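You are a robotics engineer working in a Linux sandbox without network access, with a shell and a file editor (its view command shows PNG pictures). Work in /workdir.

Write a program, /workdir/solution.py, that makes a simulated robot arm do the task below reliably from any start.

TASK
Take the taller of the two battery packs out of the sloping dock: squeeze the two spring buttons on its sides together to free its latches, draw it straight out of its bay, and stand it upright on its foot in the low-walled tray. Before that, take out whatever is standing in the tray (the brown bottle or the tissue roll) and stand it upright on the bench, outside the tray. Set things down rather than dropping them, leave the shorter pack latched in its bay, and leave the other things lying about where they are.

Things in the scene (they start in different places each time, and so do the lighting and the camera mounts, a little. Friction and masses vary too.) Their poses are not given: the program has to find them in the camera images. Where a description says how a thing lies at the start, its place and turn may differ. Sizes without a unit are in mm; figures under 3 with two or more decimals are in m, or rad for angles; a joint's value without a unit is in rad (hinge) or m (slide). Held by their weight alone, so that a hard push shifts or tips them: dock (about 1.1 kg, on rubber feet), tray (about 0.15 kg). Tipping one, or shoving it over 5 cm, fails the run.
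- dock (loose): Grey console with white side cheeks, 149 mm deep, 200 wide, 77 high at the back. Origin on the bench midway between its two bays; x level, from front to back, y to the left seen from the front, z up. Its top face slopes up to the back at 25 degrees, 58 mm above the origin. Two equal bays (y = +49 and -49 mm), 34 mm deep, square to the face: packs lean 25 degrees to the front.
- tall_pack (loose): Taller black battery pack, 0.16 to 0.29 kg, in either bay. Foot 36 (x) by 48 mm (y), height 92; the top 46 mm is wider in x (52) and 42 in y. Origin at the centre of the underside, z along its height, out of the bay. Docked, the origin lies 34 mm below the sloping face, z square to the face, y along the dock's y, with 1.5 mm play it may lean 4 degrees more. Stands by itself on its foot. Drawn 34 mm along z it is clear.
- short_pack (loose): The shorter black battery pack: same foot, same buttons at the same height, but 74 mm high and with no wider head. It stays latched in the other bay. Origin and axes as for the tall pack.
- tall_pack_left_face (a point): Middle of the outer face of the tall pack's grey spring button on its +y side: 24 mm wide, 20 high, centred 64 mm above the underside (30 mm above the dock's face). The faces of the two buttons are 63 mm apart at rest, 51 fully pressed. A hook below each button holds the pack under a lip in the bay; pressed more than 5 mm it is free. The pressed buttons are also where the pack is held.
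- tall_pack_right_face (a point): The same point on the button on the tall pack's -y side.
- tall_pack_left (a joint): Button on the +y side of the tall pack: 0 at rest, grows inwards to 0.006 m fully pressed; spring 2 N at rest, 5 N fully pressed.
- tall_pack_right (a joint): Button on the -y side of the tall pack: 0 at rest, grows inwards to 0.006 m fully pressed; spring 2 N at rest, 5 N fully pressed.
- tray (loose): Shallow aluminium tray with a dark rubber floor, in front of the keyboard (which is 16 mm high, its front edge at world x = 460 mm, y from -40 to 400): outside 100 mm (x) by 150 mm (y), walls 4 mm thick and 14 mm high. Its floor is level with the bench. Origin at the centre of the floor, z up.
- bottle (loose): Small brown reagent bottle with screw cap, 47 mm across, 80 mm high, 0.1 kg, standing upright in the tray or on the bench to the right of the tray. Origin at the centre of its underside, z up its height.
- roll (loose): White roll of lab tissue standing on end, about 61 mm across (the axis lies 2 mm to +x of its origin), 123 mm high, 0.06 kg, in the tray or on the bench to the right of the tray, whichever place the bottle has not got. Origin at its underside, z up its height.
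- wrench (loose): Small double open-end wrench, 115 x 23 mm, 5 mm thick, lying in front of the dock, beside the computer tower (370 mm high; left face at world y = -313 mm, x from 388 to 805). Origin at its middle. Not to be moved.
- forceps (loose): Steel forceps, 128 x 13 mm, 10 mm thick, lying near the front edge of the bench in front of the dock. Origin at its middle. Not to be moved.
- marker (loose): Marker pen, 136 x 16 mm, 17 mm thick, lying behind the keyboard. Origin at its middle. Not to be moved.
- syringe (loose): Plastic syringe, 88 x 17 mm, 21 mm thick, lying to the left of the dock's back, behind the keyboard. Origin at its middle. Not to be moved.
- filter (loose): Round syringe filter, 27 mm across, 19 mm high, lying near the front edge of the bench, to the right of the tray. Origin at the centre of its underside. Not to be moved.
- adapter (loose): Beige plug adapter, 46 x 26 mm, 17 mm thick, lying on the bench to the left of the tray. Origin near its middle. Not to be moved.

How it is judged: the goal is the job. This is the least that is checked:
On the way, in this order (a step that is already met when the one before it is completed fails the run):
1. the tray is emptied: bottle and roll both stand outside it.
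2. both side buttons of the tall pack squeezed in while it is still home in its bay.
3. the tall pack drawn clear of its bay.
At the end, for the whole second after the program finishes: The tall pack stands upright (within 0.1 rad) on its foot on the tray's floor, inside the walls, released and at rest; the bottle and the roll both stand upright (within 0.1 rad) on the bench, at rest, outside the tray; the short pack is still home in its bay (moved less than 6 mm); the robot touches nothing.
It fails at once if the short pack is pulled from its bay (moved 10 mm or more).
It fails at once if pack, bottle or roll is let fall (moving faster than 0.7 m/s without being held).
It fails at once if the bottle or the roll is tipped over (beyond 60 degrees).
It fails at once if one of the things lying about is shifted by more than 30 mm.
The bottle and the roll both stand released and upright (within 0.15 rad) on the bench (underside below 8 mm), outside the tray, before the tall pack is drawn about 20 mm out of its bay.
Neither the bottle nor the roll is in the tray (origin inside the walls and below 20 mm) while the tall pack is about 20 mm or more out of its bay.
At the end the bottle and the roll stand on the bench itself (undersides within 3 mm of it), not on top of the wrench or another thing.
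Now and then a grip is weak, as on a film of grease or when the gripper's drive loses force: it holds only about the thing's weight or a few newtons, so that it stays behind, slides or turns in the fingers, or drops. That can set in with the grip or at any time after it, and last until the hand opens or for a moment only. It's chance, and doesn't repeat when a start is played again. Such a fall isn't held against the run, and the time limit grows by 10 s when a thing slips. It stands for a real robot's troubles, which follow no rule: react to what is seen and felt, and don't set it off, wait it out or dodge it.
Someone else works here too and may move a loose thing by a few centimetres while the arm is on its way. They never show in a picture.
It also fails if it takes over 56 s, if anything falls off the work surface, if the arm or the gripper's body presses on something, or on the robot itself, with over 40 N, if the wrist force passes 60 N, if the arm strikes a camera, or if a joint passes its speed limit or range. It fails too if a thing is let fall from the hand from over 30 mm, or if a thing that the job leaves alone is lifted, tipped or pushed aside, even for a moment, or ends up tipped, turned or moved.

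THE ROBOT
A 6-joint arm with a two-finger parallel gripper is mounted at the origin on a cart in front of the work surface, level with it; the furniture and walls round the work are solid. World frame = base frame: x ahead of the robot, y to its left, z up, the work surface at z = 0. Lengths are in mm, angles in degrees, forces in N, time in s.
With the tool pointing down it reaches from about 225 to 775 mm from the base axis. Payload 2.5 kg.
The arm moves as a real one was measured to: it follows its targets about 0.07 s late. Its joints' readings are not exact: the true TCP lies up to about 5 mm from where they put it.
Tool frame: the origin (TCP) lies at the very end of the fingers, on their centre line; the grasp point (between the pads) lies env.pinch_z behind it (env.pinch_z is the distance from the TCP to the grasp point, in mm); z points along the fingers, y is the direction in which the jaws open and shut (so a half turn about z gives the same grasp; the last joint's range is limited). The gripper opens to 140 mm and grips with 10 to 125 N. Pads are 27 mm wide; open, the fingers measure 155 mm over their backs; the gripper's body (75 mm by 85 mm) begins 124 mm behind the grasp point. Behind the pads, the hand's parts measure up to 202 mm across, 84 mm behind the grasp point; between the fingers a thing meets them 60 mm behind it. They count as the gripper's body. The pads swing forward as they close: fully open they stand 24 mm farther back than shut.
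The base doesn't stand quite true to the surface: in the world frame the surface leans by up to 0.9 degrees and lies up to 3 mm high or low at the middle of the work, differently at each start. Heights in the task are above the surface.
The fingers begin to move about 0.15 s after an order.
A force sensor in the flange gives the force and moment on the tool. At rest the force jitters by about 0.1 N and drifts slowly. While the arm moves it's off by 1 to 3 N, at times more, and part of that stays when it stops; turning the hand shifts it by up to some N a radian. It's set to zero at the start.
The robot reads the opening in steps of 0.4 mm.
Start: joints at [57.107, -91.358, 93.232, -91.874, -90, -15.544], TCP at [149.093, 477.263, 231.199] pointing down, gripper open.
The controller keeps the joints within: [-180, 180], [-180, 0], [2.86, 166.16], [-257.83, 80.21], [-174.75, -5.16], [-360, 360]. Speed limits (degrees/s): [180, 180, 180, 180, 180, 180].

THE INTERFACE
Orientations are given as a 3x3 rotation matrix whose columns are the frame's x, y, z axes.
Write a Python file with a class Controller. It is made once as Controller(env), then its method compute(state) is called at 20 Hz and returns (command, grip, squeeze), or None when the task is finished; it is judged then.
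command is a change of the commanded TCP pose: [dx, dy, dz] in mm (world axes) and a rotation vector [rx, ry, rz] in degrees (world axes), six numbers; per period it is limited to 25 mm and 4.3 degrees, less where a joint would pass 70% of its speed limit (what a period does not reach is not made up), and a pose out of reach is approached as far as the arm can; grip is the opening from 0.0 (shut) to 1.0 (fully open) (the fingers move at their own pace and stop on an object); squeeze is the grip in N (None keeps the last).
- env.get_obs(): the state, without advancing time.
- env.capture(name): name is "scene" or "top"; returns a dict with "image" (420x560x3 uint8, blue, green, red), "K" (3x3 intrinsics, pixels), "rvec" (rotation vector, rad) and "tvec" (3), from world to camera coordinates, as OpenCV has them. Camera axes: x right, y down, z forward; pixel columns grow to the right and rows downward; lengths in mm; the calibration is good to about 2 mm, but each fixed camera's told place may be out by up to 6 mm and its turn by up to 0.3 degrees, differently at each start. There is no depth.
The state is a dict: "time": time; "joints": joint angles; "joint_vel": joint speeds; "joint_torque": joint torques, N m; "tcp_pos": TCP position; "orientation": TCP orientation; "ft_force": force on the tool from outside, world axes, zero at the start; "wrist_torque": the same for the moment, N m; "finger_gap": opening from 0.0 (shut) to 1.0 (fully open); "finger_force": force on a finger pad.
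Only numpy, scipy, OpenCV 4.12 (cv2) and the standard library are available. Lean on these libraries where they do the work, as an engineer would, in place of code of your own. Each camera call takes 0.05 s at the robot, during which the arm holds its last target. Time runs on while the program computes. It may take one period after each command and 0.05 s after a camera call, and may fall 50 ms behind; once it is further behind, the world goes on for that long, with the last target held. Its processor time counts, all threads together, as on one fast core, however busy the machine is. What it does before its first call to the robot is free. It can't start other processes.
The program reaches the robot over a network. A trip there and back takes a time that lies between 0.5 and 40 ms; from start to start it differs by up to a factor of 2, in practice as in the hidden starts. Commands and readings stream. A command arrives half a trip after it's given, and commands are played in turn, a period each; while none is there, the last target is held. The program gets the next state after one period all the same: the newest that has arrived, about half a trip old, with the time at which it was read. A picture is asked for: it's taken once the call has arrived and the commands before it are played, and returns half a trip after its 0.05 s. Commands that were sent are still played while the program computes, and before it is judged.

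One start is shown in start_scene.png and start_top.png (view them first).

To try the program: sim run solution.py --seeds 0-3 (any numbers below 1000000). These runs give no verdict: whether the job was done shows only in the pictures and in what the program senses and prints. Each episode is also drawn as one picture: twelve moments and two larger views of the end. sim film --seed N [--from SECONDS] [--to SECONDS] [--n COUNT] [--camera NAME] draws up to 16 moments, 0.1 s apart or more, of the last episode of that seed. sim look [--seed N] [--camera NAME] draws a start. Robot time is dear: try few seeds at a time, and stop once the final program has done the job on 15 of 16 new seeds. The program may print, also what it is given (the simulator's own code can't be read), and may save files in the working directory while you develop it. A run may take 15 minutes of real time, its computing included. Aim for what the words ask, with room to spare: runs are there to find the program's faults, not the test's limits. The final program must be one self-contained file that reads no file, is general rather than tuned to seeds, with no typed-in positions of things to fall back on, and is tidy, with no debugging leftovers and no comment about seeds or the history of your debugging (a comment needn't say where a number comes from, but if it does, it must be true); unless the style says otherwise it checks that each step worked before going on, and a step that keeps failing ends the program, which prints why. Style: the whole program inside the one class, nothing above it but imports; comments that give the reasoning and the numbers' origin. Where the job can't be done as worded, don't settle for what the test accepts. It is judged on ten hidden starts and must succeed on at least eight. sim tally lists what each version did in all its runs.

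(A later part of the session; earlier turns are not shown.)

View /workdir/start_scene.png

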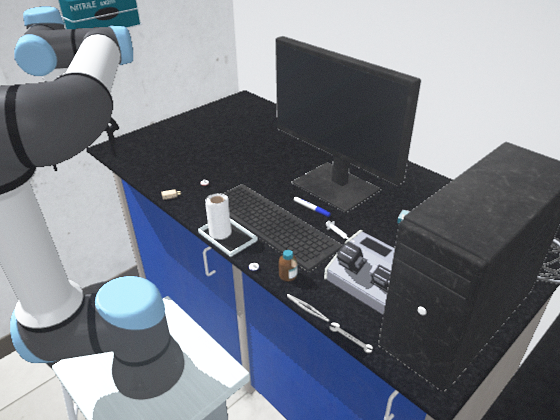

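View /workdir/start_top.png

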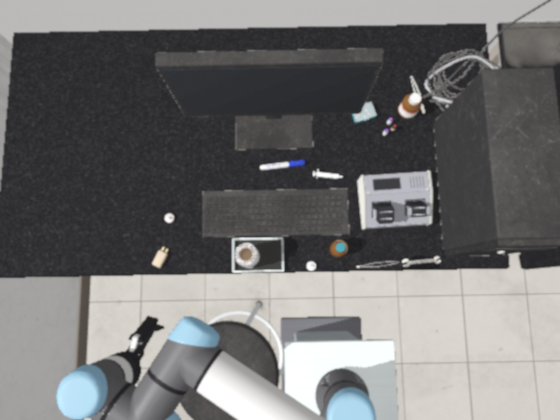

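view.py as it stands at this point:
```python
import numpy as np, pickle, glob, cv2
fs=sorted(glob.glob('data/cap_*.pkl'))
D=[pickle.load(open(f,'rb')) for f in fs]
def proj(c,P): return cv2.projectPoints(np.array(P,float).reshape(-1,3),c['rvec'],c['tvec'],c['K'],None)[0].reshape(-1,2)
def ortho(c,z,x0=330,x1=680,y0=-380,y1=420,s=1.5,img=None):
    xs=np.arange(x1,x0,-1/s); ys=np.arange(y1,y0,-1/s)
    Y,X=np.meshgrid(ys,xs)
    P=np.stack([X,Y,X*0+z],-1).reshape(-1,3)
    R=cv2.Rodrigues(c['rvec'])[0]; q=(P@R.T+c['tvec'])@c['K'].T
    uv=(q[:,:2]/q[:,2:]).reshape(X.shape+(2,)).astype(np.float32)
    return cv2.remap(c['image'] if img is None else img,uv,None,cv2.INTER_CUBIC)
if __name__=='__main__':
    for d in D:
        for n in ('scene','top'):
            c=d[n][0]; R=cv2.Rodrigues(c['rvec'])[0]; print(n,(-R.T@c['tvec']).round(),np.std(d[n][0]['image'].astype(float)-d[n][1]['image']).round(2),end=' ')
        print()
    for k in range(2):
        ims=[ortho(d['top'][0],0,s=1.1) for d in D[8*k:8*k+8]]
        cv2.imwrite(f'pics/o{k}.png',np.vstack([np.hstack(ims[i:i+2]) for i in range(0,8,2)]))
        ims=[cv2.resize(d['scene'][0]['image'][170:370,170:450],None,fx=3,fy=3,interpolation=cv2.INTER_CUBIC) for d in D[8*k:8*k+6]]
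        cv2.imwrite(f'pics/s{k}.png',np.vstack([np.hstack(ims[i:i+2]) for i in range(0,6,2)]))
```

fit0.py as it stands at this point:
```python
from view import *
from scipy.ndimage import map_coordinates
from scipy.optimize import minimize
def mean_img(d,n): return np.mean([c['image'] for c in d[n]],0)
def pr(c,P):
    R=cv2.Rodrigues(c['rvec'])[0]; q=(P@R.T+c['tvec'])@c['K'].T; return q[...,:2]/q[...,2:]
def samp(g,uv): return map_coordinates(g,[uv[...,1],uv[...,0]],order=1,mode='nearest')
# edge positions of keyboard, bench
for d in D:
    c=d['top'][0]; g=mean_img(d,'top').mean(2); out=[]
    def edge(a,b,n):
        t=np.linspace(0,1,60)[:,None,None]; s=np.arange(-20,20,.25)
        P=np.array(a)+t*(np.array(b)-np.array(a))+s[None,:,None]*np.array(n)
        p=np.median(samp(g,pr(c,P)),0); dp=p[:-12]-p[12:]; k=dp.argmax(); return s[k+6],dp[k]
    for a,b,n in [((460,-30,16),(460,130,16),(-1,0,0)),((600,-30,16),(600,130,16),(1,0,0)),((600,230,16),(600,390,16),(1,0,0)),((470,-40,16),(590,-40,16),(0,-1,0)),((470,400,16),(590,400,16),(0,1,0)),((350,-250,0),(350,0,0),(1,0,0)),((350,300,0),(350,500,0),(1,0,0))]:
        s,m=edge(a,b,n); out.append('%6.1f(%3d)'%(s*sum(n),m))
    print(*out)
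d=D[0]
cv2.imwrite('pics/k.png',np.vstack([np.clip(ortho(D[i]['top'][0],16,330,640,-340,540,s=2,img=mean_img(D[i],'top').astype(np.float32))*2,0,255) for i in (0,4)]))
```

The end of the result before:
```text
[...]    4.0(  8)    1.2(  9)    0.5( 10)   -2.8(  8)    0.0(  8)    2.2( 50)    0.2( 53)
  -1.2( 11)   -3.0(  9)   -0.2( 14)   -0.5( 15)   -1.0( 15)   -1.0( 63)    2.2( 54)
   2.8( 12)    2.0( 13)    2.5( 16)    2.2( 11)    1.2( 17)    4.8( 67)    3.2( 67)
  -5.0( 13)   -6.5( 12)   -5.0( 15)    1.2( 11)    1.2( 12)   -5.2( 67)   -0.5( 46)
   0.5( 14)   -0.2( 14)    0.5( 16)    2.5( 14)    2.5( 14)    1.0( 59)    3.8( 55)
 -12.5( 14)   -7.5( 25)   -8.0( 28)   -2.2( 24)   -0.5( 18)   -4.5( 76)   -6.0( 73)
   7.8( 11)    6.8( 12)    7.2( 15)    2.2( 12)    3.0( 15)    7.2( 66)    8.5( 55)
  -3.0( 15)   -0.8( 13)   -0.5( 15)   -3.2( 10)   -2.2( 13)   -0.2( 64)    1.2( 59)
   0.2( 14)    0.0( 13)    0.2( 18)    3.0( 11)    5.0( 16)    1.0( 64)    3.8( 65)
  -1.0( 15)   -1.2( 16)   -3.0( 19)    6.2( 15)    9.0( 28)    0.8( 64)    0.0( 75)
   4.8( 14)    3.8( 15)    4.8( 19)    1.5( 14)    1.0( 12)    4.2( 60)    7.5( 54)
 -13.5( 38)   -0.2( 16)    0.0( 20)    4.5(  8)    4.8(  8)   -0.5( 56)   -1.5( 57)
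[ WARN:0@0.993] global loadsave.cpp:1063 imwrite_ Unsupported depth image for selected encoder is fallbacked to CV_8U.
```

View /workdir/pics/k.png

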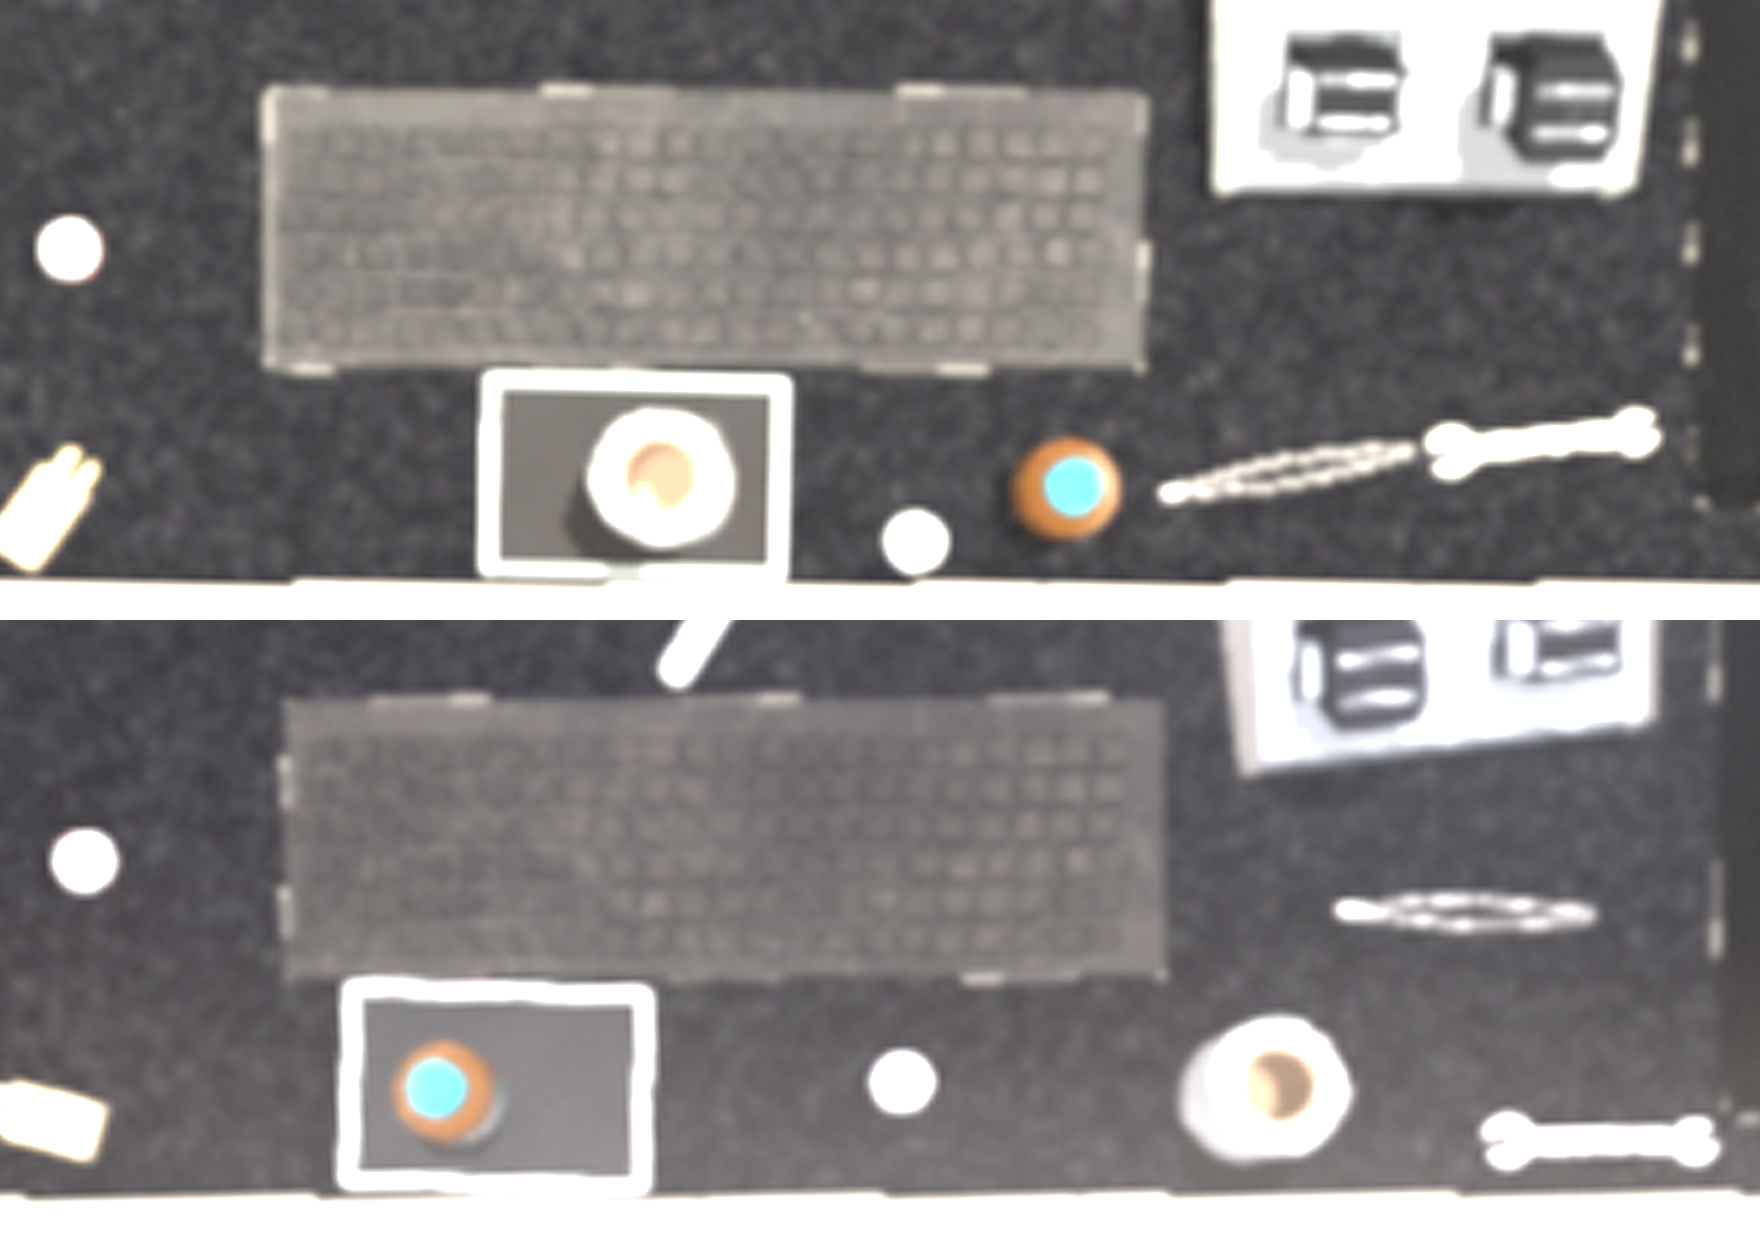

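```bash
cd /workdir; cat > fit1.py <<'E'
from view import *
from scipy.ndimage import map_coordinates
from scipy.optimize import minimize
import time
def mean_img(d,n): return np.mean([c['image'] for c in d[n]],0).astype(np.float32)
def mk(d,n):
    c=d[n][0]; im=mean_img(d,n)
    return dict(im=im,g=im.mean(2),P=c['K']@np.c_[cv2.Rodrigues(c['rvec'])[0],c['tvec']])
def pr(v,P):
    q=P@v['P'][:,:3].T+v['P'][:,3]; return q[...,:2]/q[...,2:]
def samp(g,uv): return map_coordinates(g,[uv[...,1],uv[...,0]],order=1,mode='nearest')
def place(pose,P):
    pose=np.asarray(pose,float); x,y,a=[pose[...,i,None] for i in range(3)]; a=np.radians(a)
    X=x+np.cos(a)*P[:,0]-np.sin(a)*P[:,1]
    return np.stack([X,y+np.sin(a)*P[:,0]+np.cos(a)*P[:,1],P[:,2]+0*X],-1)
def edges(L,step=6):
    P=[];N=[]
    for a,b,n in L:
        k=int(np.linalg.norm(np.subtract(a,b))/step)+1
        P.append(np.linspace(a,b,k)); N.append(np.tile(n,(k,1)))
    return np.vstack(P),np.vstack(N).astype(float)
def score(v,E,pose,d,sat):
    P,N=E
    return np.tanh((samp(v['g'],pr(v,place(pose,P-d*N)))-samp(v['g'],pr(v,place(pose,P+d*N))))/sat).mean(-1)
def fit(v,E,p0,span,step,sat):
    G=np.stack(np.meshgrid(*[np.arange(-s,s+1e-6,t) for s,t in zip(span,step)]),-1).reshape(-1,3)+p0
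    p=G[score(v,E,G,max(step[0],3),sat).argmax()]
    r=minimize(lambda q:-score(v,E,q,2,sat),p,method='Nelder-Mead',options=dict(initial_simplex=p+np.vstack([np.zeros(3),np.diag(step)*.5]),xatol=.05,fatol=1e-3))
    return r.x,-r.fun
KB=edges([((460,-35,16),(460,395,16),(-1,0,0)),((600,-35,16),(600,395,16),(1,0,0)),((465,-40,16),(595,-40,16),(0,-1,0)),((465,400,16),(595,400,16),(0,1,0)),((350,-280,0),(350,600,0),(1,0,0))])
KB=(KB[0]-[530,180,0],KB[1])
def corr(v):
    p,s=fit(v,KB,(530,180,0),(16,16,0),(2,2,.5),25)
    T=np.eye(4); a=np.radians(p[2]); T[:2,:2]=[[np.cos(a),-np.sin(a)],[np.sin(a),np.cos(a)]]; T[:2,3]=p[:2]-T[:2,:2]@[530,180]
    v['P']=v['P']@T; return p-[530,180,0],s
def zf(x): return np.minimum(58+x*np.tan(np.radians(25)),77)
DK=edges([((98,-92,77),(98,92,77),(1,0,0)),((-51,-92,34),(-51,92,34),(-1,0,0)),((-48,-100,36),(40,-100,77),(0,-1,0)),((42,-100,77),(95,-100,77),(0,-1,0)),((-48,100,0),(95,100,0),(0,1,0)),
 ((84,0,77),(84,68,77),(-1,0,0)),((52,0,77),(52,68,77),(1,0,0)),((56,72,77),(80,72,77),(0,-1,0)),((56,-4,77),(80,-4,77),(0,1,0))])
if __name__=='__main__':
  R=[];out=[]
  for d in D:
    v=mk(d,'top'); t=time.time(); c=corr(v); p,s=fit(v,DK,(620,-160,0),(90,70,40),(6,6,4),80)
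    print(c[0].round(2),round(c[1],2),p.round(1),round(s,2),round(time.time()-t,2))
    Y,X=np.meshgrid(np.arange(125,-125,-.25),np.arange(120,-80,-.25))
    uv=pr(v,place(p,np.stack([X,Y,zf(X)],-1).reshape(-1,3))).reshape(X.shape+(2,)).astype(np.float32)
    R.append(cv2.remap(v['im'],uv,None,cv2.INTER_CUBIC)); out.append(p)
  np.save('data/R.npy',R)
  def grid(m):
    m=np.clip(m,0,255).astype(np.uint8)
    for y in range(-120,121,20): cv2.line(m,((125-y)*4,0),((125-y)*4,799),(0,0,255) if y==0 else (0,200,0),1)
    for x in range(-80,121,20): cv2.line(m,(0,(120-x)*4),(999,(120-x)*4),(0,0,255) if x==0 else (0,200,0),1)
    return m
  L=[4,5,9,10,11,13,15]
  cv2.imwrite('pics/k.png',np.hstack([grid(np.mean([R[i] for i in L],0)),grid(np.mean([R[i] for i in range(16) if i not in L],0))]))
E
python3 fit1.py
```

View /workdir/pics/k.png

```text
[-2.66  8.   -0.16] 0.69 [ 5.993e+02 -1.785e+02 -2.000e-01] 0.58 0.55
[ 5.54  1.26 -0.2 ] 0.67 [ 614.5 -188.1    5.2] 0.59 0.43
[ 3.88  0.21 -0.11] 0.68 [ 636.7 -185.3   -1.2] 0.56 0.41
[ 0.99 -4.92 -0.31] 0.73 [ 572.9 -176.9   -7.9] 0.58 0.45
[ 1.75 -0.75  0.13] 0.55 [ 624.  -176.     6.3] 0.5 0.42
[-0.7  -0.14 -0.33] 0.62 [ 630.2 -175.9    8. ] 0.56 0.42
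[2.24 0.89 0.09] 0.63 [ 642.8 -129.2  -29.7] 0.52 0.44
[-5.31  1.06 -0.26] 0.63 [ 580.1 -171.1  -12.9] 0.57 0.46
[ 0.71  1.99 -0.18] 0.64 [ 628.4 -176.8  -15.2] 0.57 0.43
[-7.82 -1.29  0.16] 0.74 [ 623.8 -188.9   -3.2] 0.56 0.37
[ 7.62  2.77 -0.24] 0.62 [ 611.6 -174.4    2.7] 0.54 0.46
[-0.5  -3.04 -0.17] 0.62 [ 625.8 -171.9   12.4] 0.58 0.52
[ 0.79  4.33 -0.14] 0.65 [ 570.6 -168.4   -2. ] 0.53 0.4
[-1.33  6.46  0.02] 0.71 [ 621.8 -174.7   -3.4] 0.57 0.42
[ 4.77  1.28 -0.16] 0.62 [ 583.3 -162.2   -3.4] 0.53 0.54
[-0.68  3.79  0.07] 0.54 [ 626.1 -156.6    2.2] 0.51 0.43
```

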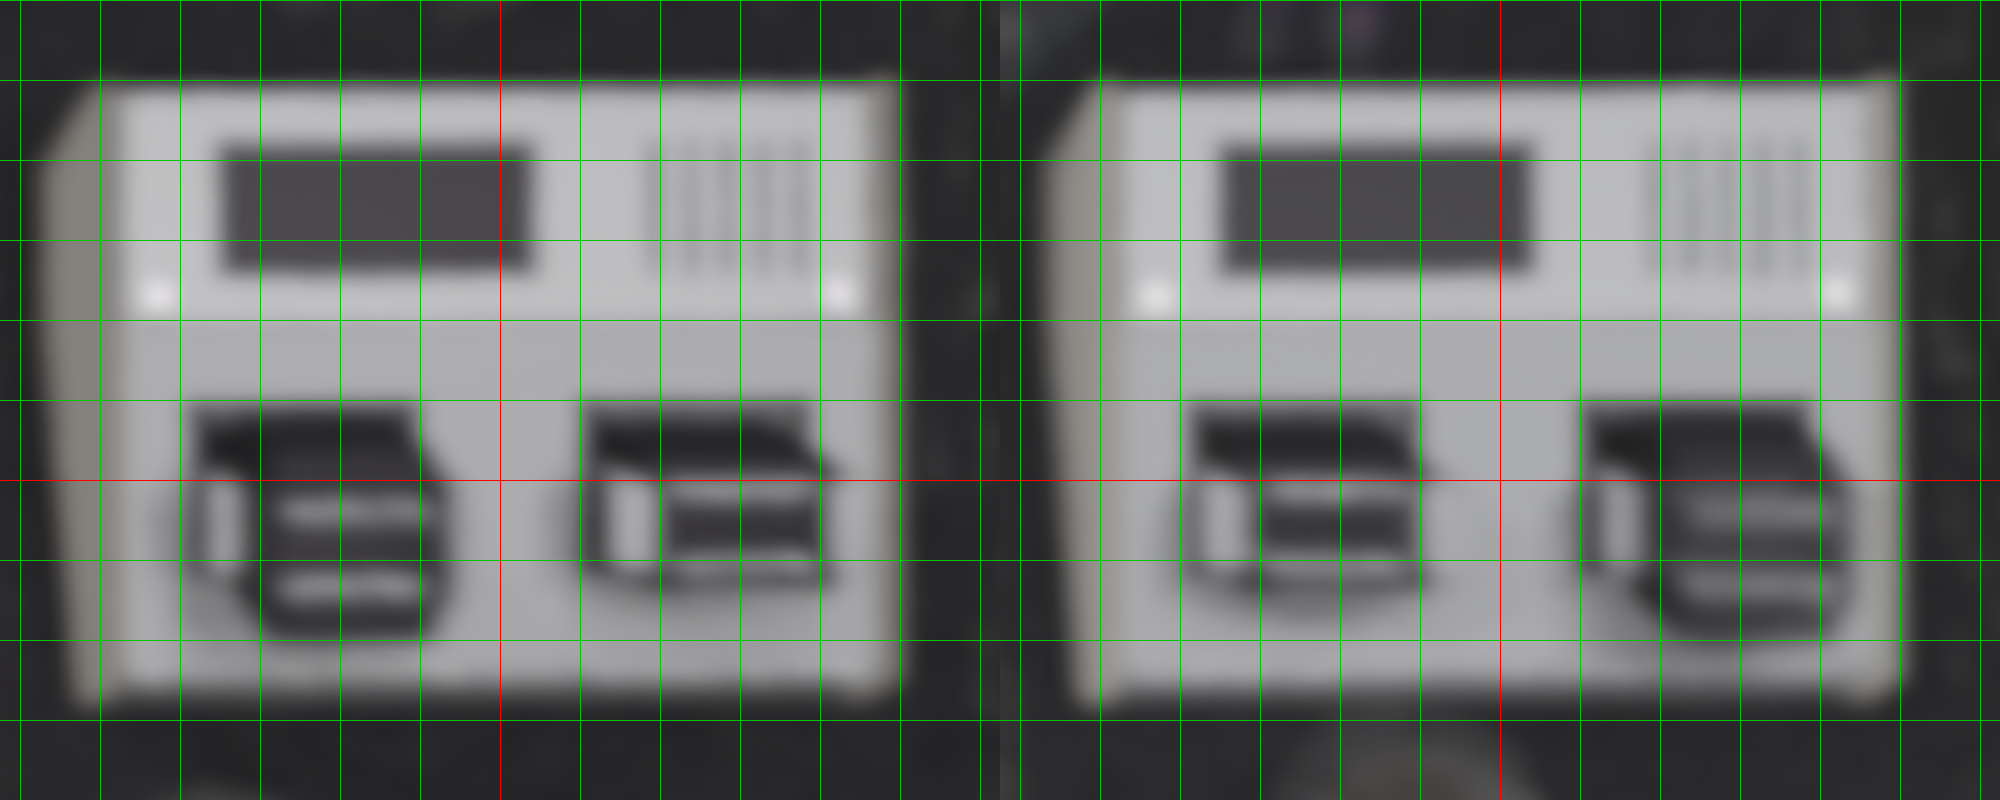

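```bash
cd /workdir; cat > kin.py <<'E'
import numpy as np
from scipy.spatial.transform import Rotation as Ro
from scipy.optimize import least_squares
A=[0,-425,-392.2,0,0,0];Dd=[162.5,0,0,133.3,99.7,99.6];AL=[90,0,0,90,-90,0]
def fk(q):
    T=np.diag([-1.,-1,1,1]);out=[T]
    for t,a,d,al in zip(np.radians(q),A,Dd,np.radians(AL)):
        c,s,ca,sa=np.cos(t),np.sin(t),np.cos(al),np.sin(al)
        T=T@np.array([[c,-s*ca,s*sa,a*c],[s,c*ca,-c*sa,a*s],[0,sa,ca,d],[0,0,0,1]]);out.append(T)
    return out
q0=np.array([57.107,-91.358,93.232,-91.874,-90,-15.544])
F=fk(q0)[-1]; L=F[2,3]-231.2
R0=np.array([[.298198,.954504,0],[.954504,-.298198,0],[0,0,-1]]); Rt=F[:3,:3].T@R0
def ik(p,R):
    def f(q):
        T=fk(q)[-1]; return np.r_[T[:3,3]+L*T[:3,2]-p,300*Ro.from_matrix(T[:3,:3]@Rt@R.T).as_rotvec()]
    return least_squares(f,[-20,-80,90,-90,-90,-15]).x
def dbox(P,r):
    lo=np.array([388,-600,0]);hi=np.array([805,-313,370]); return (np.linalg.norm(np.maximum(0,np.maximum(lo-P,P-hi)),axis=-1)-r).min()
if __name__=='__main__':
  print(F.round(2),L,Rt.round(2))
  for x,y,a in [(614,-188,5),(573,-177,-8),(626,-172,12.4),(630,-176,8),(643,-129,-30),(570,-190,0),(640,-160,25)]:
    for pitch in (27,15,0):
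      Rz=Ro.from_euler('z',a,degrees=True).as_matrix(); Rp=Rz@Ro.from_euler('y',-pitch,degrees=True).as_matrix()
      up=Rz@[-.4226,0,.906]; s=''
      for out in (0,60):
        p=np.array([x,y,0])+Rz@[-12.7,-49,85]+out*up-18.8*Rp[:,2]; R=Rp@np.diag([-1,1,-1]); q=ik(p,R); T=fk(q); O=[t[:3,3] for t in T]
        z4=T[3][:3,2]
        hand=np.array([p+R@[i*14,j*w,-b] for w,b in((71,78),(68,180)) for i in(-1,1) for j in(-1,1)])
        s+=' | hand %4.0f w3 %4.0f w2 %4.0f w1 %4.0f fore %4.0f'%(dbox(hand,0),dbox(np.linspace(O[5]-55*T[5][:3,2],p-143*R[:,2]),42),dbox(np.linspace(O[4]-55*T[4][:3,2],O[5]),42),dbox(np.linspace(O[3]-50*z4,O[4]),42),dbox(np.linspace(O[2],O[3]),45))
      print((x,y,a),pitch,s,q.round())
E
python3 kin.py
```

```text
[[ 9.5000e-01 -3.0000e-01  0.0000e+00  1.4962e+02]
 [-3.0000e-01 -9.5000e-01  0.0000e+00  4.7680e+02]
 [-0.0000e+00 -0.0000e+00 -1.0000e+00  4.7496e+02]
 [ 0.0000e+00  0.0000e+00  0.0000e+00  1.0000e+00]] 243.75504787200288 [[ 0.  1.  0.]
 [-1.  0.  0.]
 [ 0. -0.  1.]]
(614, -188, 5) 27  | hand    0 w3   20 w2   20 w1   44 fore   49 | hand    0 w3   21 w2   42 w1   68 fore   79 [ -46.  -84.  113. -136.  -69.  133.]
(614, -188, 5) 15  | hand    2 w3   26 w2   32 w1   -5 fore   -8 | hand    0 w3   25 w2   64 w1   44 fore   42 [ -40.  -80.  101. -123.  -79.  136.]
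(614, -188, 5) 0  | hand    3 w3   33 w2   43 w1   -2 fore   -1 | hand    1 w3   31 w2   77 w1   52 fore   51 [ -35.  -71.   86. -105.  -90.  140.]
(573, -177, -8) 27  | hand   21 w3   55 w2   68 w1  111 fore  114 | hand   24 w3   59 w2   86 w1  136 fore  143 [ -46.  -93.  123. -142.  -74. -214.]
(573, -177, -8) 15  | hand   19 w3   52 w2   63 w1   55 fore   52 | hand   23 w3   55 w2   91 w1   95 fore   93 [ -41.  -88.  111. -126.  -82. -212.]
(573, -177, -8) 0  | hand   17 w3   47 w2   56 w1    0 fore    9 | hand   21 w3   51 w2   90 w1   60 fore   60 [ -36.  -79.   96. -107.  -90. -208.]
(626, -172, 12.4) 27  | hand    6 w3   17 w2   17 w1   25 fore   27 | hand    0 w3   17 w2   37 w1   49 fore   58 [ -44.  -81.  109. -133.  -68.  126.]
(626, -172, 12.4) 15  | hand   12 w3   32 w2   36 w1  -20 fore  -17 | hand    7 w3   30 w2   65 w1   35 fore   32 [ -39.  -77.   98. -121.  -78.  130.]
(626, -172, 12.4) 0  | hand   18 w3   48 w2   57 w1   -2 fore    4 | hand   13 w3   43 w2   85 w1   52 fore   53 [ -33.  -70.   84. -104.  -90.  135.]
(630, -176, 8) 27  | hand    7 w3   24 w2   24 w1   29 fore   30 | hand    4 w3   25 w2   44 w1   54 fore   60 [ -44.  -82.  110. -136.  -69.  131.]
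(630, -176, 8) 15  | hand   12 w3   34 w2   38 w1  -19 fore  -16 | hand    8 w3   33 w2   67 w1   36 fore   33 [ -39.  -78.   99. -122.  -79.  134.]
(630, -176, 8) 0  | hand   14 w3   45 w2   53 w1   -2 fore    2 | hand   11 w3   41 w2   83 w1   52 fore   52 [ -33.  -70.   84. -104.  -90.  139.]
(643, -129, -30) 27  | hand   94 w3  134 w2  180 w1   78 fore  105 | hand  106 w3  147 w2  199 w1  101 fore  125 [ -26.  -87.  118. -148.  -92. -177.]
(643, -129, -30) 15  | hand   87 w3  122 w2  150 w1   32 fore   70 | hand  100 w3  135 w2  177 w1   68 fore   96 [ -27.  -83.  107. -129.  -91. -177.]
(643, -129, -30) 0  | hand   79 w3  106 w2  111 w1    8 fore   40 | hand   92 w3  119 w2  144 w1   61 fore   84 [ -27.  -75.   91. -106.  -90. -177.]
(570, -190, 0) 27  | hand    3 w3   32 w2   32 w1   91 fore  103 | hand    3 w3   32 w2   52 w1  113 fore  133 [ -49.  -91.  120. -138.  -70.  134.]
(570, -190, 0) 15  | hand    3 w3   32 w2   37 w1   41 fore   41 | hand    3 w3   32 w2   69 w1   81 fore   84 [ -43.  -86.  109. -124.  -80.  138.]
(570, -190, 0) 0  | hand    3 w3   32 w2   42 w1   -2 fore    2 | hand    3 w3   32 w2   78 w1   57 fore   55 [ -37.  -77.   94. -107.  -90.  143.]
(640, -160, 25) 27  | hand    5 w3   -1 w2   -1 w1  -14 fore  -11 | hand    0 w3   -0 w2   24 w1   17 fore   26 [ -43.  -77.  102. -126.  -65.  114.]
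(640, -160, 25) 15  | hand   18 w3   29 w2   31 w1  -27 fore  -22 | hand    8 w3   24 w2   59 w1   29 fore   27 [ -38.  -73.   92. -116.  -77.  118.]
(640, -160, 25) 0  | hand   33 w3   61 w2   69 w1   -2 fore    8 | hand   22 w3   51 w2   90 w1   52 fore   53 [ -31.  -67.   80. -103.  -90.  124.]
```

```bash
cd /workdir; cat > solution.py <<'E'
import cv2
import numpy as np
from scipy.ndimage import distance_transform_edt, uniform_filter1d
from scipy.optimize import minimize
from scipy.spatial.transform import Rotation


class Controller:
    """Empties the tray, then moves the tall battery pack from the dock into it.

    The job is one generator that yields a command per period. Things are found by fitting
    their known edges to the pictures; a pose is [x, y, z, yaw] in mm and degrees.
    """

    DT = 0.05
    TRIES = 4
    STROKE = 140.0
    UP = np.array([0.0, 0.0, 1.0])

    BENCH_FRONT = 350.0
    KEYBOARD = (460.0, 600.0, -40.0, 400.0)
    TOWER_Y = -313.0
    SLOPE = 25.0
    LEAN = 27.0
    TRAVEL_Z = 175.0

    SIZE = {"bottle": (47.0, 80.0), "roll": (61.0, 123.0)}
    GRASP_Z = {"bottle": 41.0, "roll": 73.0}
    JAW_YAW = 25.0

    GREY, WHITE, CYAN, BROWN = range(4)

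    def __init__(self, env):
        self.env = env
        self.models = self.make_models()
        self.camera_fix = {"top": np.eye(4), "scene": np.eye(4)}
        self.state = env.get_obs()
        self.pos = np.array(self.state["tcp_pos"], float)
        self.rot = Rotation.from_matrix(self.state["orientation"])
        self.opening, self.squeeze = self.STROKE, 30.0
        self.poses = {}
        self.job = self.run()

    def compute(self, state):
        self.state = state
        try:
            return next(self.job, None)
        except RuntimeError as why:
            self.say(f"Giving up: {why}")
            return None

    def say(self, text):
        print(f"[{self.state['time']:5.1f} s] {text}")

    # ------------------------------------------------------------------ seeing

    def make_models(self):
        def line(a, b, normal, channel=self.GREY, pitch=8):
            points = np.linspace(a, b, int(np.linalg.norm(np.subtract(a, b)) / pitch) + 2)
            return np.c_[points, np.tile([*normal, 0, channel], (len(points), 1))]

        def box(x0, x1, y0, y1, z, sign):
            return [line((x0, y0 + 4, z), (x0, y1 - 4, z), (-sign, 0)),
                    line((x1, y0 + 4, z), (x1, y1 - 4, z), (sign, 0)),
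                    line((x0 + 4, y0, z), (x1 - 4, y0, z), (0, -sign)),
                    line((x0 + 4, y1, z), (x1 - 4, y1, z), (0, sign))]

        def ring(radius, z, sign, channel):
            angle = np.linspace(0, 2 * np.pi, 16, endpoint=False)
            out = np.c_[np.cos(angle), np.sin(angle), 0 * angle]
            return np.c_[radius * out + z * self.UP, sign * out, np.full(16, channel)]

        parts = {
            "bench": (25, box(*self.KEYBOARD, 16, 1)
                      + [line((self.BENCH_FRONT, -280, 0), (self.BENCH_FRONT, 600, 0), (1, 0))]),
            "tray": (80, box(-50, 50, -75, 75, 14, 1) + box(-46, 46, -71, 71, 14, -1)),
            "dock": (80, box(52, 84, -8.5, 69.5, 77, -1) + [
                line((98, -90, 77), (98, 90, 77), (1, 0)),
                line((-52, -90, 34), (-52, 90, 34), (-1, 0), pitch=16),
                line((-45, -101, 38), (40, -101, 78), (0, -1)),
                line((48, -101, 78), (95, -101, 78), (0, -1)),
                line((-45, 100, 0), (95, 100, 0), (0, 1)),
                line((19, 28, 67), (19, 70, 67), (-1, 0)),
                line((19, -70, 67), (19, -28, 67), (-1, 0))]),
            "bottle": (40, [ring(12.5, 78, 1, self.CYAN)]),
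            "roll": (40, [ring(16.5, 123, 1, self.BROWN), ring(16.5, 123, -1, self.WHITE),
                          ring(30.5, 123, 1, self.WHITE)]),
        }
        return {name: (full, np.vstack(edges)) for name, (full, edges) in parts.items()}

    def look(self, camera):
        shot = self.env.capture(camera)
        b, g, r = cv2.split(shot["image"].astype(np.float32))
        channels = [(b + g + r) / 3, np.minimum(np.minimum(b, g), r),
                    np.maximum(np.minimum(b, g) - r, 0), np.maximum(r - b, 0)]
        matrix = shot["K"] @ np.c_[cv2.Rodrigues(np.asarray(shot["rvec"]))[0], shot["tvec"]]
        return {"camera": camera, "channels": np.vstack(channels), "matrix": matrix}

    def sample(self, view, points, channel=0):
        matrix = (view["matrix"] @ self.camera_fix[view["camera"]]).astype(np.float32)
        q = np.asarray(points, np.float32) @ matrix[:, :3].T + matrix[:, 3]
        rows = len(view["channels"]) // 4
        u = np.atleast_2d(q[..., 0] / q[..., 2])
        v = np.atleast_2d(np.clip(q[..., 1] / q[..., 2], 0, rows - 1) + rows * channel)
        return cv2.remap(view["channels"], u, v.astype(np.float32), cv2.INTER_LINEAR)

    @staticmethod
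    def placed(pose, points):
        x, y, z, yaw = np.asarray(pose, np.float32).T[..., None]
        c, s = np.cos(np.radians(yaw)), np.sin(np.radians(yaw))
        px, py, pz = np.asarray(points, np.float32).T
        return np.stack([x + c * px - s * py, y + s * px + c * py, z + pz], -1)

    def match(self, view, name, poses, reach):
        full, edges = self.models[name]
        bright, dark = (self.sample(view, self.placed(poses, edges[:, :3] + side * edges[:, 3:6]),
                                    edges[:, 6]) for side in (-reach, reach))
        return np.tanh((bright - dark) / full).mean(-1)

    def fit(self, view, name, guess, span, step):
        span, step = np.array(span, float), np.array(step, float)
        axes = [np.arange(-(s // t), s // t + 1) * t if t else [0] for s, t in zip(span, step)]
        grid = np.stack(np.meshgrid(*axes), -1).reshape(-1, 4) + guess
        start = grid[self.match(view, name, grid, max(step[0], 3)).argmax()]
        free = np.diag(step)[step > 0]
        best = minimize(lambda d: -self.match(view, name, start + d @ free, 3)[0],
                        np.zeros(len(free)), method="Nelder-Mead",
                        options={"initial_simplex": 0.5 * np.eye(len(free) + 1, len(free), -1),
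                                 "xatol": 0.02, "fatol": 1e-3})
        return start + best.x @ free, -best.fun

    def calibrate(self, camera, seen, true):
        def frame(pose):
            matrix = np.eye(4)
            matrix[:3, :3] = Rotation.from_euler("z", pose[3], degrees=True).as_matrix()
            matrix[:3, 3] = pose[:3]
            return matrix
        self.camera_fix[camera] = frame(seen) @ np.linalg.inv(frame(true))
E
cat > t1.py <<'E'
import numpy as np,time,cv2
from view import D
from solution import Controller
np.set_printoptions(suppress=True,precision=1,linewidth=200)
class Env:
    pinch_z=18.8
    def __init__(s,d): s.d=d
    def get_obs(s): return s.d['obs']
    def capture(s,n): return s.d[n][0]
Controller.run=lambda s:None
for d in D:
    c=Controller(Env(d)); t=time.time(); top=c.look('top'); sc=c.look('scene')
    p,q=c.fit(top,'bench',[0,0,0,0],[16,16,0,0],[2,2,0,.3]); c.calibrate('top',p,[0]*4); o=[round(q,2)]
    tr,q=c.fit(top,'tray',[410,200,0,0],[40,220,0,15],[4,4,0,5]); o+=['tray',tr,round(q,2)]
    p,q=c.fit(sc,'tray',tr,[25,25,0,0],[3,3,0,1]); o+=[p-tr,round(q,2)]; p[3]=tr[3]; c.calibrate('scene',p,tr)
    for n in('bottle','roll'):
        p,q=c.fit(top,n,[480,60,0,0],[130,380,0,0],[4,4,0,0]); p2,q2=c.fit(sc,n,p,[50,50,0,0],[3,3,0,0]); o+=[n,p[:2],round(q,2),(p2-p)[:2],round(q2,2)]
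    p,q=c.fit(top,'dock',[610,-160,0,0],[100,80,0,40],[6,6,0,5]); o+=['dock',p,round(q,2)]
    from scipy.spatial.transform import Rotation as Ro
    R=Ro.from_euler('y',-27,degrees=True)
    for y in (49,-49):
        P=R.apply([[x,yy,58] for x in(-23,-20,-17) for yy in(-12,-6,0,6,12)])+[0,y,58]
        o.append(int(c.sample(top,c.placed(p,P)).mean()))
    print(*o,round(time.time()-t,2))
E
python3 t1.py
```

```text
0.74 tray [406.8 215.1   0.   -0.9] 0.65 [ 1.3  1.4  0.  -0.7] 0.58 bottle [400.1   2.2] 0.96 [3.2 1.8] 0.88 roll [403.  197.4] 0.78 [1.4 0.1] 0.8 dock [ 600.7 -177.4    0.    -0. ] 0.75 126 60 0.56
0.72 tray [404.4 233.2   0.    1.7] 0.67 [-2.3  6.7  0.  -0.5] 0.64 bottle [406.7 224.8] 0.96 [3.5 4.3] 0.91 roll [405.5  12.7] 0.76 [-3.6 -4.1] 0.77 dock [ 615.3 -187.1    0.     5.5] 0.77 119 64 0.46
0.71 tray [402.8 280.1   0.    0.8] 0.7 [ 4.7  6.9  0.  -0.3] 0.56 bottle [403.5 267.6] 0.96 [3.5 3.9] 0.88 roll [ 474.2 -107.5] 0.77 [-2.1 -7.5] 0.76 dock [ 635.6 -184.8    0.    -0.7] 0.75 131 91 0.46
0.78 tray [403.4 279.2   0.   -0.2] 0.57 [-4.9 -6.   0.  -0.3] 0.64 bottle [418.4  -5. ] 0.96 [0.4 3.2] 0.92 roll [402.3 291.5] 0.77 [-0.9 -1.6] 0.79 dock [ 574.  -175.9    0.    -7.5] 0.76 145 74 0.46
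0.6 tray [406.1 293.8   0.   -1.6] 0.64 [ 4.8 10.   0.   0.1] 0.72 bottle [402.9 314.9] 0.95 [3.1 5.5] 0.86 roll [401.  -80.8] 0.72 [ 1.9 -2.2] 0.78 dock [ 624.3 -174.4    0.     6.6] 0.67 66 134 0.47
0.67 tray [406.3 303.5   0.   -0.2] 0.7 [-2.  -0.2  0.  -0.6] 0.67 bottle [399.   15.1] 0.97 [ 0.9 -0.9] 0.95 roll [405.4 301.8] 0.77 [-0.4  0. ] 0.77 dock [ 631.  -175.1    0.     8.3] 0.72 67 165 0.46
0.69 tray [404.2 244.8   0.    1.9] 0.67 [-2.2  1.1  0.  -0.5] 0.7 bottle [407.8 251. ] 0.97 [2.9 3.7] 0.92 roll [ 477.3 -103.7] 0.76 [-4.8 -5.2] 0.75 dock [ 644.2 -127.8    0.   -29.7] 0.7 89 62 0.44
0.68 tray [406.1 318.2   0.    1.7] 0.69 [-5.1  3.9  0.  -0.2] 0.7 bottle [414.1 299. ] 0.97 [2.6 4.8] 0.92 roll [ 477.4 -108.8] 0.77 [ 2.2 -1.5] 0.77 dock [ 581.3 -169.3    0.   -12.5] 0.73 140 69 0.45
0.69 tray [405.7 295.2   0.   -1.3] 0.68 [ 8.  10.9  0.   0. ] 0.54 bottle [409.8 272.3] 0.94 [3.3 4.1] 0.78 roll [ 535.1 -111.4] 0.77 [-2.5 -6.8] 0.68 dock [ 629.4 -175.2    0.   -15.1] 0.76 145 68 0.48
0.79 tray [403.3 192.7   0.    0.2] 0.59 [-12.1 -10.3   0.    0.7] 0.6 bottle [402.4 211.3] 0.96 [3.1 3.9] 0.8 roll [392.  -76.2] 0.76 [2.9 2.2] 0.76 dock [ 621.5 -188.1    0.    -3.4] 0.73 57 115 0.47
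0.68 tray [406.1 316.3   0.   -0.8] 0.67 [-0.5  9.9  0.  -0.1] 0.76 bottle [409.7 304.3] 0.96 [3.  4.1] 0.91 roll [413.4  20.3] 0.76 [ 1.1 -1.5] 0.77 dock [ 611.6 -173.7    0.     2.9] 0.71 54 117 0.47
0.66 tray [404.7 294.1   0.   -1.2] 0.65 [ 3.8 -4.3  0.   0.1] 0.64 bottle [406.  300.2] 0.97 [2.6 4.8] 0.9 roll [ 488.7 -106.1] 0.75 [1.6 2.7] 0.8 dock [ 625.8 -170.4    0.    12.6] 0.75 66 170 0.47
0.68 tray [404.4 232.1   0.   -0.3] 0.67 [-2.  -6.1  0.   0.4] 0.73 bottle [409.8 217.9] 0.96 [3.  3.7] 0.91 roll [424.5 -79.6] 0.76 [3.8 4.3] 0.76 dock [ 571.5 -167.2    0.    -1.7] 0.7 130 72 0.48
0.74 tray [404.3 228.9   0.   -0.6] 0.58 [-1.5  7.9  0.   0.5] 0.57 bottle [416.2   4.6] 0.96 [2.5 1.7] 0.85 roll [407.1 260. ] 0.76 [ 0.2 -1.7] 0.78 dock [ 622.3 -173.4    0.    -3.4] 0.75 94 187 0.47
0.67 tray [405.1 292.7   0.   -0.5] 0.65 [ 0.1  2.6  0.  -0.2] 0.7 bottle [398.9 311.2] 0.94 [3.2 4.3] 0.86 roll [406.6  87.4] 0.77 [ 0.1 -2.4] 0.78 dock [ 583.9 -161.7    0.    -3.4] 0.71 146 80 0.48
0.59 tray [406.2 171.9   0.   -0.4] 0.67 [-1.  -4.3  0.  -0.9] 0.76 bottle [402.  173.2] 0.95 [1.7 2.8] 0.87 roll [417.4   1. ] 0.73 [-3.  -2.9] 0.77 dock [ 627.1 -155.3    0.     2.3] 0.67 81 143 0.49
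```

```bash
cd /workdir; cat > t2.py <<'E'
exec(open('t1.py').read().split('for d in D')[0])
from scipy.spatial.transform import Rotation as Ro
import sys
L=[4,5,9,10,11,13,15]; T=[];S=[]
for i,d in enumerate(D):
    c=Controller(Env(d)); top=c.look('top')
    p,q=c.fit(top,'bench',[0,0,0,0],[16,16,0,0],[2,2,0,.3]); c.calibrate('top',p,[0]*4)
    p,q=c.fit(top,'dock',[610,-160,0,0],[100,80,0,40],[6,6,0,5])
    def prof(y,h,lean):
        R=Ro.from_euler('y',-lean,degrees=True)
        X,Y=np.meshgrid(np.arange(-40,41,2.),np.arange(-12,13,4.))
        P=R.apply(np.c_[X.ravel(),Y.ravel(),X.ravel()*0+h])+[14.4,y,27.2]
        return c.sample(top,c.placed(p,P)).reshape(X.shape).mean(0)
    yt=49 if i in L else -49
    T.append(prof(yt,92,25)); S.append(prof(-yt,92,25))
np.set_printoptions(linewidth=250)
print(np.arange(-40,41,2)); print(np.array(T).astype(int)); print(np.array(S).astype(int))
E
python3 t2.py
```

```text
[-40 -38 -36 -34 -32 -30 -28 -26 -24 -22 -20 -18 -16 -14 -12 -10  -8  -6  -4  -2   0   2   4   6   8  10  12  14  16  18  20  22  24  26  28  30  32  34  36  38  40]
[[ 91 116 135 141 140 129 104  78  57  52  55  67  92 112 124 101  77  55  53  53  56  69  87 106 113  96  73  53  49  48  49  47  46  46  51  60  75  96 119 140 156]
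 [ 80  94 106 110 106  95  76  61  52  55  69  92 117 129 118  92  69  59  57  61  73  98 121 132 117  89  63  53  51  50  48  45  44  47  53  65  83 109 135 157 167]
 [107 109 109 103  90  75  63  59  62  81 113 142 157 132 100  67  63  63  66  77  93 111 118 104  82  63  57  56  55  53  52  51  56  66  78  95 117 141 163 171 174]
 [140 160 166 152 130 107  86  71  64  65  80 104 128 139 126 102  84  77  77  79  88 106 127 136 123  97  75  66  65  62  58  53  50  51  58  74 101 133 161 178 184]
 [ 90 108 123 129 126 116  98  77  63  58  65  80 104 121 123 101  77  61  58  59  65  80 102 118 117  97  75  62  59  59  58  56  53  51  51  56  68  92 121 146 161]
 [ 96 124 146 156 155 144 119  88  64  57  64  83 110 129 134 111  86  66  63  63  68  81 101 118 121 100  77  60  57  55  52  46  39  36  38  48  70 103 137 161 172]
 [102 100  95  88  81  72  62  56  55  58  65  79 100 117 118 103  88  80  79  78  80  89 106 120 117  99  79  67  64  62  57  51  48  60  91 126 152 165 168 169 169]
 [105 125 137 137 131 119  99  77  63  60  68  87 115 134 132 108  82  68  66  67  72  86 108 125 124 101  78  65  62  60  57  52  46  45  50  64  90 122 152 171 179]
 [161 167 164 158 152 141 121  94  70  59  60  73  97 121 133 119  91  68  59  59  63  76 101 126 138 124  96  72  62  61  58  54  49  51  67  98 134 161 176 181 182]
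 [110 116 118 116 109  96  76  59  50  50  61  82 108 122 111  86  63  55  54  55  64  81 106 120 113  86  62  51  50  51  51  50  48  50  58  76 103 127 143 149 150]
 [ 86 102 115 119 117 106  87  66  51  46  49  64  91 116 129 109  81  55  48  48  52  65  82 102 107  97  74  56  48  47  46  44  40  38  41  49  71 101 132 156 165]
 [ 85 114 135 142 133 114  90  69  56  56  69  95 122 137 125  97  68  55  52  54  66  88 115 130 123  96  69  56  53  52  50  45  41  39  43  52  69  93 124 152 173]
 [101 119 127 121  97  73  52  48  54  69  88  99  96  76  57  45  44  49  63  89 112 123 104  78  53  46  45  46  45  42  39  39  43  50  63  78  94 112 132 149 155]
 [176 185 187 175 145 110  79  70  72  85 111 132 142 120  99  84  84  85  87  95 110 124 129 111  93  79  76  72  66  55  47  43  46  60  81 111 144 172 191 197 198]
 [ 97 110 119 123 114  97  76  66  66  74  93 107 113  99  83  73  72  72  76  85 108 127 136 112  87  67  64  63  63  61  58  56  56  60  68  80  94 111 130 153 165]
 [116 135 141 132 113  91  71  60  62  74  98 116 123 103  82  67  65  66  70  81 105 124 130 105  81  63  61  60  59  57  53  50  50  53  64  80 104 130 151 163 166]]
[[ 87 107 126 142 145 143 137 133 129 127 123 118 110  97 103 125 139 124  92  60  50  48  49  61  83 115 131 124  94  63  47  41  41  45  53  65  79  96 118 142 158]
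 [106 132 152 162 166 163 152 135 123 116 114 109 100  95 108 122 123  99  73  55  51  52  60  77 102 120 121  97  70  50  42  39  41  47  59  75  94 116 139 159 168]
 [127 147 161 171 174 173 169 159 140 126 121 118 110 100 124 142 149 116  85  60  58  59  63  74  98 116 125 100  76  56  50  49  52  59  73  92 114 137 156 170 174]
 [148 172 183 185 185 184 182 176 163 144 128 117 108 105 120 133 131 106  80  65  63  66  77  99 124 138 128 100  72  55  47  44  47  56  72  91 115 141 166 180 185]
 [101 125 143 149 148 145 143 140 137 134 131 125 114 100 101 111 117 105  82  65  59  58  62  74  94 113 120 106  83  64  57  57  59  64  72  81  93 109 128 149 161]
 [ 94 125 150 166 172 174 174 173 170 167 162 150 130 106  99 108 117 106  84  64  57  57  62  77 100 120 124 106  79  58  49  49  52  59  69  83 100 120 143 162 172]
 [160 163 160 153 141 124 107  95  89  88  88  86  86 101 121 125 108  81  64  60  61  66  78 100 120 122 102  76  56  44  41  48  65  89 116 142 159 167 169 170 170]
 [126 153 169 176 177 173 164 153 144 138 136 130 117 103 110 126 134 116  89  67  61  62  67  81 106 128 134 113  84  60  48  41  42  51  68  88 111 134 159 174 180]
 [168 176 179 180 180 178 173 164 152 144 138 128 114 105 117 132 133 106  79  62  60  61  70  89 115 132 127 101  73  55  47  46  55  70  91 115 142 166 178 182 183]
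 [105 114 117 118 117 117 117 118 118 117 114 106  92  82  83  93  93  80  63  53  50  51  58  74  94 107  99  80  61  54  53  55  59  69  79  93 108 125 141 147 149]
 [ 97 115 130 132 130 126 124 122 120 118 114 109  99  88  84  95 100  95  74  57  47  47  54  68  91 107 107  88  65  51  46  47  52  59  72  86 100 119 141 159 166]
 [ 85 116 146 167 177 183 184 184 181 175 163 148 129 112 111 126 138 127  98  69  56  55  58  72  96 120 130 116  89  63  52  52  56  63  72  84  97 113 133 156 173]
 [113 138 154 157 158 157 156 151 142 130 119 108  95  94 103 113 101  79  57  49  47  48  60  80 108 123 118  90  61  44  37  35  36  41  51  65  83 107 130 149 155]
 [184 199 197 195 193 193 193 193 193 191 183 168 138 130 139 153 137 110  86  81  81  84 100 127 161 178 162 127  87  66  55  55  67  86 109 133 153 173 188 194 197]
 [104 122 139 150 156 157 157 157 156 151 142 125 110  98  99 107 109  96  80  68  65  65  71  83 109 129 137 112  87  65  58  55  54  57  64  74  88 109 132 155 166]
 [104 127 147 158 163 164 163 160 154 144 135 124 109  94  93 104 110  97  77  63  60  60  64  74  90 104 104  89  72  59  54  53  56  65  77  91 109 131 151 163 166]]
```

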